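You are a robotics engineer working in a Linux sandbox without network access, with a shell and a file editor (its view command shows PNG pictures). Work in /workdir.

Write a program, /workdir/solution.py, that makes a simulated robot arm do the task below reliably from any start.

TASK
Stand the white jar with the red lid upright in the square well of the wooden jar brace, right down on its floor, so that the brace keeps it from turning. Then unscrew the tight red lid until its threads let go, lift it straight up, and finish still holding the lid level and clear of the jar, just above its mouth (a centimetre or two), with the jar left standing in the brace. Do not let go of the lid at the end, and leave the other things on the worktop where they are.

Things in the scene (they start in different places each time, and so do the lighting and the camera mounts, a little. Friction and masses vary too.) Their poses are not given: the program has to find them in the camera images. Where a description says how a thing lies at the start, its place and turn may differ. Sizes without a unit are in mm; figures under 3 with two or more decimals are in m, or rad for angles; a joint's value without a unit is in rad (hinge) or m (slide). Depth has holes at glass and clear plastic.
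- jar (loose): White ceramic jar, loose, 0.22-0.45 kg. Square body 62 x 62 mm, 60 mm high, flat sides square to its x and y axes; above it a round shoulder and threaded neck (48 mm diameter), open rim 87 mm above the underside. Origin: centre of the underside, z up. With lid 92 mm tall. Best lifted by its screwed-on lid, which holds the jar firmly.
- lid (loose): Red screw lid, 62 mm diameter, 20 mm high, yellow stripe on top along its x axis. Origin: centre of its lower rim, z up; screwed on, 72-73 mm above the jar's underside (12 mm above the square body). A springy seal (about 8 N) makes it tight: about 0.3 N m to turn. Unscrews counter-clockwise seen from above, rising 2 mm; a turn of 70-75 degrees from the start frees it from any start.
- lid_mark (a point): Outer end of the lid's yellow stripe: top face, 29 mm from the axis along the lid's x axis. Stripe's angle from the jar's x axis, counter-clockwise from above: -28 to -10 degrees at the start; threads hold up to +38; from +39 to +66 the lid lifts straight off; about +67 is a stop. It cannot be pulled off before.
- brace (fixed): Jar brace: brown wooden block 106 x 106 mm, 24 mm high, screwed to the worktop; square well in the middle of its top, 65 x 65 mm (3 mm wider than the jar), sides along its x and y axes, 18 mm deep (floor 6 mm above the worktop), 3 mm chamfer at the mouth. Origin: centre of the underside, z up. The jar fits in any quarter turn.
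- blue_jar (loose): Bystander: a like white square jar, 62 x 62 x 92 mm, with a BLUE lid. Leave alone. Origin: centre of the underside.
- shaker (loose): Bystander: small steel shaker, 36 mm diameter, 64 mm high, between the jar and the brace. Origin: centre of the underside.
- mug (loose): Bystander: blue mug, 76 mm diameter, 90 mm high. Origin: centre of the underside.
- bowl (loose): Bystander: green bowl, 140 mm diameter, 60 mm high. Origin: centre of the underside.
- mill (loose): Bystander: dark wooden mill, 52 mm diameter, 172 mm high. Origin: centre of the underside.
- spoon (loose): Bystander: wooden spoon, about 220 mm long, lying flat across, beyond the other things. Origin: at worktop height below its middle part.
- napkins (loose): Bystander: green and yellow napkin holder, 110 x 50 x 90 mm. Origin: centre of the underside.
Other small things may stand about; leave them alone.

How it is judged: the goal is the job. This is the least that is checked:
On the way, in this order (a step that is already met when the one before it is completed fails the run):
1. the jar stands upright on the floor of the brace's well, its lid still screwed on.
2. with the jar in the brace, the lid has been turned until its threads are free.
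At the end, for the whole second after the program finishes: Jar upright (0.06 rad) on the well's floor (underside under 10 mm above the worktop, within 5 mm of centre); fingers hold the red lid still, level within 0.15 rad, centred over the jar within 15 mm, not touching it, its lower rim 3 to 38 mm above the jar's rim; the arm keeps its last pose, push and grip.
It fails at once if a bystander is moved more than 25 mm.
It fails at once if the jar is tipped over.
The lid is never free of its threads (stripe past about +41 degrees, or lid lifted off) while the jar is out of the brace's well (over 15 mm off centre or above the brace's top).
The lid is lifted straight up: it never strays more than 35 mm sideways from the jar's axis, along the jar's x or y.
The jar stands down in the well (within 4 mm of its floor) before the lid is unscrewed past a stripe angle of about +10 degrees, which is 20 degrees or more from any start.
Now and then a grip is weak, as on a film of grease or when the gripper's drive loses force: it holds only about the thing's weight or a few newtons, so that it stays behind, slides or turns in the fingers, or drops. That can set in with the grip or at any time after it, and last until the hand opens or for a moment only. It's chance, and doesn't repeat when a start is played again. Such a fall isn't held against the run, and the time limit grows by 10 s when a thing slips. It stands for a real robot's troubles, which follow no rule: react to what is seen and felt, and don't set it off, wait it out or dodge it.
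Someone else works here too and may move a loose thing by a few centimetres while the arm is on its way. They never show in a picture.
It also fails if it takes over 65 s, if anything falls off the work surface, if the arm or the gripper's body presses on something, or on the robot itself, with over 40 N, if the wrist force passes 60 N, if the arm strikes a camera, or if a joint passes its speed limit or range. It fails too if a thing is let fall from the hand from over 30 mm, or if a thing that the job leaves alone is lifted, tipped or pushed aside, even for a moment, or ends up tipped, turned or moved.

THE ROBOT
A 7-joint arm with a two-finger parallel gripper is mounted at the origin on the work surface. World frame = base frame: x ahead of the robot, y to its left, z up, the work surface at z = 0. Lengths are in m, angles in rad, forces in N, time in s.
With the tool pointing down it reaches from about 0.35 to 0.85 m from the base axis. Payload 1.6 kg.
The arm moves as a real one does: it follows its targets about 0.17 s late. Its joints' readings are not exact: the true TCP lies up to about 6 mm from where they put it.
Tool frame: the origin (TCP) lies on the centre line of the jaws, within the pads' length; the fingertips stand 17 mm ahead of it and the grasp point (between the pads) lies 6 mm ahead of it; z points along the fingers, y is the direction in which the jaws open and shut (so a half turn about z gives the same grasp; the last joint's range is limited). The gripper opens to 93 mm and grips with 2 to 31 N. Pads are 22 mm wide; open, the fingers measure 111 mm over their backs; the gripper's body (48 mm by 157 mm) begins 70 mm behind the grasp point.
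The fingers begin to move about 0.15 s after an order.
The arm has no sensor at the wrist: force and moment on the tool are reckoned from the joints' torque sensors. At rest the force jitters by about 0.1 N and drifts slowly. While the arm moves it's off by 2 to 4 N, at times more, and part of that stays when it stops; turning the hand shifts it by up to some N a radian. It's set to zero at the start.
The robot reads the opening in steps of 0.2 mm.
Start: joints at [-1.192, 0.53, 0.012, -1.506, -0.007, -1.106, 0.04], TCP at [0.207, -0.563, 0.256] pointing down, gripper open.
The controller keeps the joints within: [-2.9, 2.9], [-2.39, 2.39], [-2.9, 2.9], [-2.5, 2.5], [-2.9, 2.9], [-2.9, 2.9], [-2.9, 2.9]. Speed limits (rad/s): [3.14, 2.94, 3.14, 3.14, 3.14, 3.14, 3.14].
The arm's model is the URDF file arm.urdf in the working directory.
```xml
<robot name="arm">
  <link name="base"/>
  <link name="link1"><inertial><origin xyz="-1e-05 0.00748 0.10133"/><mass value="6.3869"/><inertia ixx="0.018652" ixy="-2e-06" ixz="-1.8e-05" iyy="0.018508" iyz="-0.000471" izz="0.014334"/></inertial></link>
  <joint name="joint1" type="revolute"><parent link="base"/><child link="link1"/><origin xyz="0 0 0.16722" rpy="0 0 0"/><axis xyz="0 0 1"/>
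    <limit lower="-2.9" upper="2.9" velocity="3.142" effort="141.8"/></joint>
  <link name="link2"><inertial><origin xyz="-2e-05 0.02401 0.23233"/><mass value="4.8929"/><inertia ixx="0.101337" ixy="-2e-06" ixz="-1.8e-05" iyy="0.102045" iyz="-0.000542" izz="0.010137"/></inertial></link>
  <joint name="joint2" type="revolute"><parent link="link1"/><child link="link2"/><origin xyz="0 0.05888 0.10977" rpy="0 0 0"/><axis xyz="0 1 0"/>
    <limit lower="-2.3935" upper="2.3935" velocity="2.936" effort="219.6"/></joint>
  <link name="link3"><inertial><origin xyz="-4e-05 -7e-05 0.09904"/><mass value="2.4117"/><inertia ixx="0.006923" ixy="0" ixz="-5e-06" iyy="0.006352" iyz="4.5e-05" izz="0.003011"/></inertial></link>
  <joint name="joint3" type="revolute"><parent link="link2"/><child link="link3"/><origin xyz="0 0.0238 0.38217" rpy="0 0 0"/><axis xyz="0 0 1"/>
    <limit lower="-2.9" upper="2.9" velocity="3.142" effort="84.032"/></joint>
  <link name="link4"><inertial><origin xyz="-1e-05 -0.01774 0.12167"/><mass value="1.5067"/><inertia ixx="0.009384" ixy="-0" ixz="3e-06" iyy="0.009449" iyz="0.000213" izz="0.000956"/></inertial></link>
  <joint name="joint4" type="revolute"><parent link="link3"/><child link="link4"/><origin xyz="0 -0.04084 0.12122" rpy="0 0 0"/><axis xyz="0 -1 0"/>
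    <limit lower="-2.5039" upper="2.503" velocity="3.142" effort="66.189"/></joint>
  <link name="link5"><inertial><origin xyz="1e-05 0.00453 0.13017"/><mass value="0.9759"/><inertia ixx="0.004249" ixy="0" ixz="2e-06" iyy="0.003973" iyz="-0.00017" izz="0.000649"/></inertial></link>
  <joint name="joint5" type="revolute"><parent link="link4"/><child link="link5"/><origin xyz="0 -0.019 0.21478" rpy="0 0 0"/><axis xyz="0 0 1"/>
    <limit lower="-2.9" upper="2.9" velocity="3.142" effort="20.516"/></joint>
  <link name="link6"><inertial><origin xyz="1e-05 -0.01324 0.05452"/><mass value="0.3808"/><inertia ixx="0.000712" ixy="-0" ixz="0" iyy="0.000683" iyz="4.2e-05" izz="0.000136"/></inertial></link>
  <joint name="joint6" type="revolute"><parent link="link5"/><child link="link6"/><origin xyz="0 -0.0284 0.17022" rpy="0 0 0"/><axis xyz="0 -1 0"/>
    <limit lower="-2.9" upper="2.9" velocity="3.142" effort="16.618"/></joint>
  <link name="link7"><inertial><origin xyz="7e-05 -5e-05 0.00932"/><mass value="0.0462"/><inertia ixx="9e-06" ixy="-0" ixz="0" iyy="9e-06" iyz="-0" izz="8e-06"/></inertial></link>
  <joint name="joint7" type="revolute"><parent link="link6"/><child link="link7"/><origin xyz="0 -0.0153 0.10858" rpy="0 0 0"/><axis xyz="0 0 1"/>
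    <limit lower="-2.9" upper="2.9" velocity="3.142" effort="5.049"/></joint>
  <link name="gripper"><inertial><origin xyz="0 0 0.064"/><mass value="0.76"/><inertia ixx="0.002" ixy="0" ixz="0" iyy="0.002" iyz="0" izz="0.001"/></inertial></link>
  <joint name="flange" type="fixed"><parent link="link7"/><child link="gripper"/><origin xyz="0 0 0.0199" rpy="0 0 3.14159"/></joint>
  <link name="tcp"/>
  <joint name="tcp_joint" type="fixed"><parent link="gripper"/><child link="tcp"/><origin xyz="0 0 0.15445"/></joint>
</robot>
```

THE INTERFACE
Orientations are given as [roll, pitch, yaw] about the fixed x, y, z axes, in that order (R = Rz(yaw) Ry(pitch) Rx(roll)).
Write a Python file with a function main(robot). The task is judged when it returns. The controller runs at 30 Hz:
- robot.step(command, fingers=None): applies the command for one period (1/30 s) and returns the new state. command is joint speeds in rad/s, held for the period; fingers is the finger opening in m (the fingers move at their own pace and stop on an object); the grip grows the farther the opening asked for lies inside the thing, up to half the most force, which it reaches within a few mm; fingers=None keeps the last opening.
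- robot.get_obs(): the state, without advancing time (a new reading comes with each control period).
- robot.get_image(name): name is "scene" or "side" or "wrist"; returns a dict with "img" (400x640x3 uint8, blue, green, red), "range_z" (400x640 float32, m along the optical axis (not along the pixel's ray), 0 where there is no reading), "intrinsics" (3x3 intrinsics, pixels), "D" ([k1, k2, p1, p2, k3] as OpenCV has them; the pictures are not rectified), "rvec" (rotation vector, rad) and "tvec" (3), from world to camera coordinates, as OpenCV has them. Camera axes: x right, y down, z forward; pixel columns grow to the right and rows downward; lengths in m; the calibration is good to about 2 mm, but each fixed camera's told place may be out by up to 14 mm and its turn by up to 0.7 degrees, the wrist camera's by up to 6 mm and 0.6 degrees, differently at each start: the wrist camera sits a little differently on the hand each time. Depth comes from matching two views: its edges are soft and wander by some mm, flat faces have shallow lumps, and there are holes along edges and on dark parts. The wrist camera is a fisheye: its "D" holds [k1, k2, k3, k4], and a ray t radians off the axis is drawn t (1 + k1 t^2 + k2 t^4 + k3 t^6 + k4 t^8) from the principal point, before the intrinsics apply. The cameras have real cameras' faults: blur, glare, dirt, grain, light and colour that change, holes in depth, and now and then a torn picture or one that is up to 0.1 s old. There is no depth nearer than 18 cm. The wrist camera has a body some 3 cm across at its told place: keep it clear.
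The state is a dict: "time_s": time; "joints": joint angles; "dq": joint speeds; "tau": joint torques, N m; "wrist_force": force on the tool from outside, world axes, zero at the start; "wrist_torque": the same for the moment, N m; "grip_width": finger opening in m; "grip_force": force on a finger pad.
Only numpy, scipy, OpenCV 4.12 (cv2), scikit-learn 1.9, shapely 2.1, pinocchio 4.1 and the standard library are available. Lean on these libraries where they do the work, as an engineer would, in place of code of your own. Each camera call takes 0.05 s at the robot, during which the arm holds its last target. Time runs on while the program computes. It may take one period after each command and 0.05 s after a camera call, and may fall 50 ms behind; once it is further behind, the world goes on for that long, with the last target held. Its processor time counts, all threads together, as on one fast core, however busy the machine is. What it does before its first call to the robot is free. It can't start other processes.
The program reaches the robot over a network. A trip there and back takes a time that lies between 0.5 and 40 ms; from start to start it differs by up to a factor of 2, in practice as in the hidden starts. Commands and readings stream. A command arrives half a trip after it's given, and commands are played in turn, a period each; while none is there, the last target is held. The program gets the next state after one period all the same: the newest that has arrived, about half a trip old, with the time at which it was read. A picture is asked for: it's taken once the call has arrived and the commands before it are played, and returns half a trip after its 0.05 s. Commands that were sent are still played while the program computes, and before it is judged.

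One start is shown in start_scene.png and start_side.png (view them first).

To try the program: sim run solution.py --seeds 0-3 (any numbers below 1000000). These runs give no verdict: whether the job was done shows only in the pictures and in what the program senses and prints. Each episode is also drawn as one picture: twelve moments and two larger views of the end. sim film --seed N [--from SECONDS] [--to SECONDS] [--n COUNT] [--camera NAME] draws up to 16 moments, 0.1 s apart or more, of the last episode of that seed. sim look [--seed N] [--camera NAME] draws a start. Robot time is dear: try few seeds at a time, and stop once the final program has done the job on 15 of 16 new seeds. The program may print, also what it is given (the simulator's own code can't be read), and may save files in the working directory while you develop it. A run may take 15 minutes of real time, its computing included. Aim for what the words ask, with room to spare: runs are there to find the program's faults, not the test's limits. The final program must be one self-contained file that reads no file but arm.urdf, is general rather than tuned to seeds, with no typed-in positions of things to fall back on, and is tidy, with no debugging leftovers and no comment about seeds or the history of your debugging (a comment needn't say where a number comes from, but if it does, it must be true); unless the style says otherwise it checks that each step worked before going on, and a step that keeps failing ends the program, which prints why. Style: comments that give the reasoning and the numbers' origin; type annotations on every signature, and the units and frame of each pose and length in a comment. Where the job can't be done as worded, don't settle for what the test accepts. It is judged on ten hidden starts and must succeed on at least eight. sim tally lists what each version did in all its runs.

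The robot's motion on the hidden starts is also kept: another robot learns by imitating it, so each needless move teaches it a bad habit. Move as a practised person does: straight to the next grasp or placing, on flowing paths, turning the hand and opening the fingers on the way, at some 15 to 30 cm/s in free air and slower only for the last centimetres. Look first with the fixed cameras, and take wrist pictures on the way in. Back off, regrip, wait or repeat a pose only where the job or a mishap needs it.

View /workdir/start_scene.png

View /workdir/start_side.png

```bash
cd /workdir; ls -la; sim --help; sim run --help; sim look --help; sim film --help; nproc; python3 -V; cat arm.urdf | head -5
```

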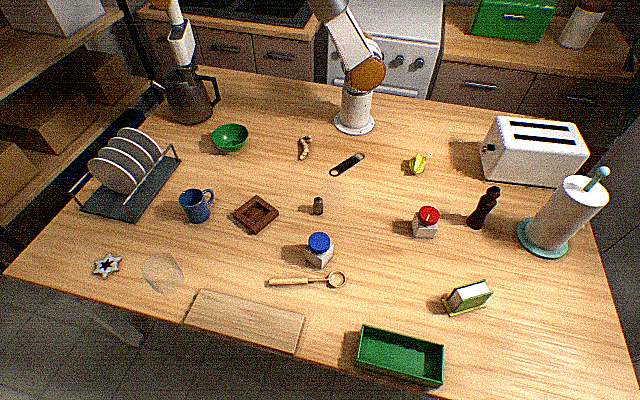

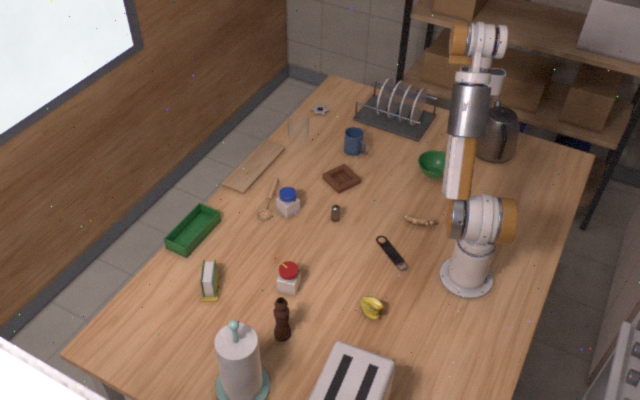

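```text
total 1024
drwxr-xr-x  3 agent agent   4096 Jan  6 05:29 .
drwxr-xr-x 23 root  root    4096 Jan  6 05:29 ..
-rw-r--r--  1 agent agent   3467 Jan  1  1970 arm.urdf
drwxr-xr-x  2 agent agent   4096 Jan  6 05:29 pics
-rw-r--r--  1 agent agent 659599 Jan  1  1970 start_scene.png
-rw-r--r--  1 agent agent 368418 Jan  1  1970 start_side.png
usage: sim [-h] {run,look,film,tally} ...

positional arguments:
  {run,look,film,tally}

options:
  -h, --help            show this help message and exit
usage: sim run [-h] [--seeds SEEDS] [--film] program

positional arguments:
  program

options:
  -h, --help     show this help message and exit
  --seeds SEEDS
  --film
usage: sim look [-h] [--seed SEED] [--camera CAMERA]

options:
  -h, --help       show this help message and exit
  --seed SEED
  --camera CAMERA
usage: sim film [-h] [--seed SEED] [--from START] [--to STOP] [--n N]
                [--camera CAMERA]

options:
  -h, --help       show this help message and exit
  --seed SEED
  --from START
  --to STOP
  --n N
  --camera CAMERA
4
Python 3.13.15
<robot name="arm">
  <link name="base"/>
  <link name="link1"><inertial><origin xyz="-1e-05 0.00748 0.10133"/><mass value="6.3869"/><inertia ixx="0.018652" ixy="-2e-06" ixz="-1.8e-05" iyy="0.018508" iyz="-0.000471" izz="0.014334"/></inertial></link>
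  <joint name="joint1" type="revolute"><parent link="base"/><child link="link1"/><origin xyz="0 0 0.16722" rpy="0 0 0"/><axis xyz="0 0 1"/>
    <limit lower="-2.9" upper="2.9" velocity="3.142" effort="141.8"/></joint>
```

```bash
cd /workdir; sim look --seed 1; sim look --seed 2 --camera wrist; sim look --seed 3; ls pics; python3 -c "import cv2, pinocchio, scipy, matplotlib; print('ok')"
mkdir -p data
cat > cap.py <<'E'
import numpy as np, pickle, time, os
def main(robot):
    o=robot.get_obs(); print(o)
    d={'obs':o}
    for n in ['scene','side','wrist','scene','side']:
        im=robot.get_image(n); d.setdefault(n,[]).append(im)
        print(n,{k:v for k,v in im.items() if k not in('img','range_z')}, robot.get_obs()['time_s'])
    k=len(os.listdir('data'))
    pickle.dump(d,open(f'data/cap{k}.pkl','wb'))
E
sim run cap.py --seeds 0-1; ls data; sim tally
```

```text
picture: /workdir/pics/look_1.png
picture: /workdir/pics/look_2.png
picture: /workdir/pics/look_3.png
look_1.png
look_2.png
look_3.png
seed 0: ran (1.64 s)
  peaks (forces smoothed over 0.04 s; joint_speed as a share of its limit): {'wrist_N': 0.02, 'joint_speed': 0.0}
  printed:
    {'time_s': 0.0, 'joints': array([-1.19180236,  0.52991605,  0.01187447, -1.50565112, -0.00657991,
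           -1.10612523,  0.04040381]), 'dq': array([-0.00257645, -0.00118756, -0.00210571, -0.00030517,  0.00100336,
            0.0037131 ,  0.00031873]), 'tau': array([-2.68068670e-02, -3.15153279e+01, -1.26935181e+00,  9.51189040e+00,
           -4.23506600e-01, -2.74029949e-03,  2.40673720e-02]), 'wrist_force': array([0., 0., 0.]), 'wrist_torque': array([-0.00150088, -0.00097082, -0.00225756]), 'grip_force': 0.0, 'grip_width': 0.093294}
    scene {'intrinsics': array([[341.71111111,   0.        , 319.5       ],
           [  0.        , 341.71111111, 199.5       ],
           [  0.        ,   0.        ,   1.        ]]), 'D': array([0., 0., 0., 0., 0.]), 'rvec': array([ 1.6111544 ,  2.06362926, -0.72206817]), 'tvec': array([ 0.1413908 , -0.34248034,  1.4393776 ])} 0.0583
    side {'intrinsics': array([[606.3,   0. , 316.5],
           [  0. , 606.3, 205. ],
           [  0. ,   0. ,   1. ]]), 'D': array([0.0227, 0.    , 0.    , 0.    , 0.    ]), 'rvec': array([ 0.64241264, -2.66423011,  1.11789413]), 'tvec': array([0.47152801, 0.22266176, 1.99673907])} 0.1333
    wrist {'intrinsics': array([[419.3,   0. , 319.5],
           [  0. , 419. , 199.5],
           [  0. ,   0. ,   1. ]]), 'D': array([-0.012,  0.   ,  0.   ,  0.   ]), 'rvec': array([-0.53614341,  3.016321  ,  0.42392319]), 'tvec': array([-0.01621303,  0.54033477,  0.56011   ])} 0.2
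    scene {'intrinsics': array([[341.71111111,   0.        , 319.5       ],
           [  0.        , 341.71111111, 199.5       ],
           [  0.        ,   0.        ,   1.        ]]), 'D': array([0., 0., 0., 0., 0.]), 'rvec': array([ 1.6111544 ,  2.06362926, -0.72206817]), 'tvec': array([ 0.1413908 , -0.34248034,  1.4393776 ])} 0.2667
    side {'intrinsics': array([[606.3,   0. , 316.5],
           [  0. , 606.3, 205. ],
           [  0. ,   0. ,   1. ]]), 'D': array([0.0227, 0.    , 0.    , 0.    , 0.    ]), 'rvec': array([ 0.64241264, -2.66423011,  1.11789413]), 'tvec': array([0.47152801, 0.22266176, 1.99673907])} 0.3333
seed 1: ran (1.63 s)
  peaks (forces smoothed over 0.04 s; joint_speed as a share of its limit): {'wrist_N': 0.02, 'joint_speed': 0.0}
  printed:
    {'time_s': 0.0, 'joints': array([-1.19179978,  0.52991841,  0.01187087, -1.50565369, -0.00657918,
           -1.1061184 ,  0.04039871]), 'dq': array([-0.00219616, -0.00022175,  0.00285597,  0.00194464,  0.0013298 ,
            0.00173907,  0.0010638 ]), 'tau': array([-2.33010296e-02, -3.14892411e+01, -1.25681096e+00,  9.54294377e+00,
           -4.00268846e-01,  7.27884375e-03,  2.36589235e-02]), 'wrist_force': array([0., 0., 0.]), 'wrist_torque': array([ 0.00222778, -0.00509706,  0.00150802]), 'grip_force': 0.0, 'grip_width': 0.093294}
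    scene {'intrinsics': array([[341.71111111,   0.        , 319.5       ],
           [  0.        , 341.71111111, 199.5       ],
           [  0.        ,   0.        ,   1.        ]]), 'D': array([0., 0., 0., 0., 0.]), 'rvec': array([ 1.61667582,  2.12026927, -0.71924746]), 'tvec': array([ 0.17094907, -0.39160962,  1.41109514])} 0.0583
    side {'intrinsics': array([[606.3,   0. , 316.5],
           [  0. , 606.3, 205. ],
           [  0. ,   0. ,   1. ]]), 'D': array([0.0227, 0.    , 0.    , 0.    , 0.    ]), 'rvec': array([ 0.61916852, -2.67237287,  1.13080137]), 'tvec': array([0.45892549, 0.23347919, 1.99238621])} 0.125
    wrist {'intrinsics': array([[419.3,   0. , 319.5],
           [  0. , 419. , 199.5],
           [  0. ,   0. ,   1. ]]), 'D': array([-0.012,  0.   ,  0.   ,  0.   ]), 'rvec': array([-0.53614215,  3.01631642,  0.42394072]), 'tvec': array([-0.01621   ,  0.54032885,  0.5601064 ])} 0.1917
    scene {'intrinsics': array([[341.71111111,   0.        , 319.5       ],
           [  0.        , 341.71111111, 199.5       ],
           [  0.        ,   0.        ,   1.        ]]), 'D': array([0., 0., 0., 0., 0.]), 'rvec': array([ 1.61667582,  2.12026927, -0.71924746]), 'tvec': array([ 0.17094907, -0.39160962,  1.41109514])} 0.2583
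    side {'intrinsics': array([[606.3,   0. , 316.5],
           [  0. , 606.3, 205. ],
           [  0. ,   0. ,   1. ]]), 'D': array([0.0227, 0.    , 0.    , 0.    , 0.    ]), 'rvec': array([ 0.61916852, -2.67237287,  1.13080137]), 'tvec': array([0.45892549, 0.23347919, 1.99238621])} 0.325
2 run
cap0.pkl
cap1.pkl
version 1, cap.py: 2 runs, on seeds 0-1; peak wrist force 0 N, highest fall 0 mm, largest shift of a thing to be left alone 0 mm
The program as it stands hasn't run.
Traceback (most recent call last):
  File "<string>", line 1, in <module>
    import cv2, pinocchio, scipy, matplotlib; print('ok')
    ^^^^^^^^^^^^^^^^^^^^^^^^^^^^^^^^^^^^^^^^
ModuleNotFoundError: No module named 'matplotlib'
```

View /workdir/pics/look_1.png

View /workdir/pics/look_2.png

View /workdir/pics/look_3.png

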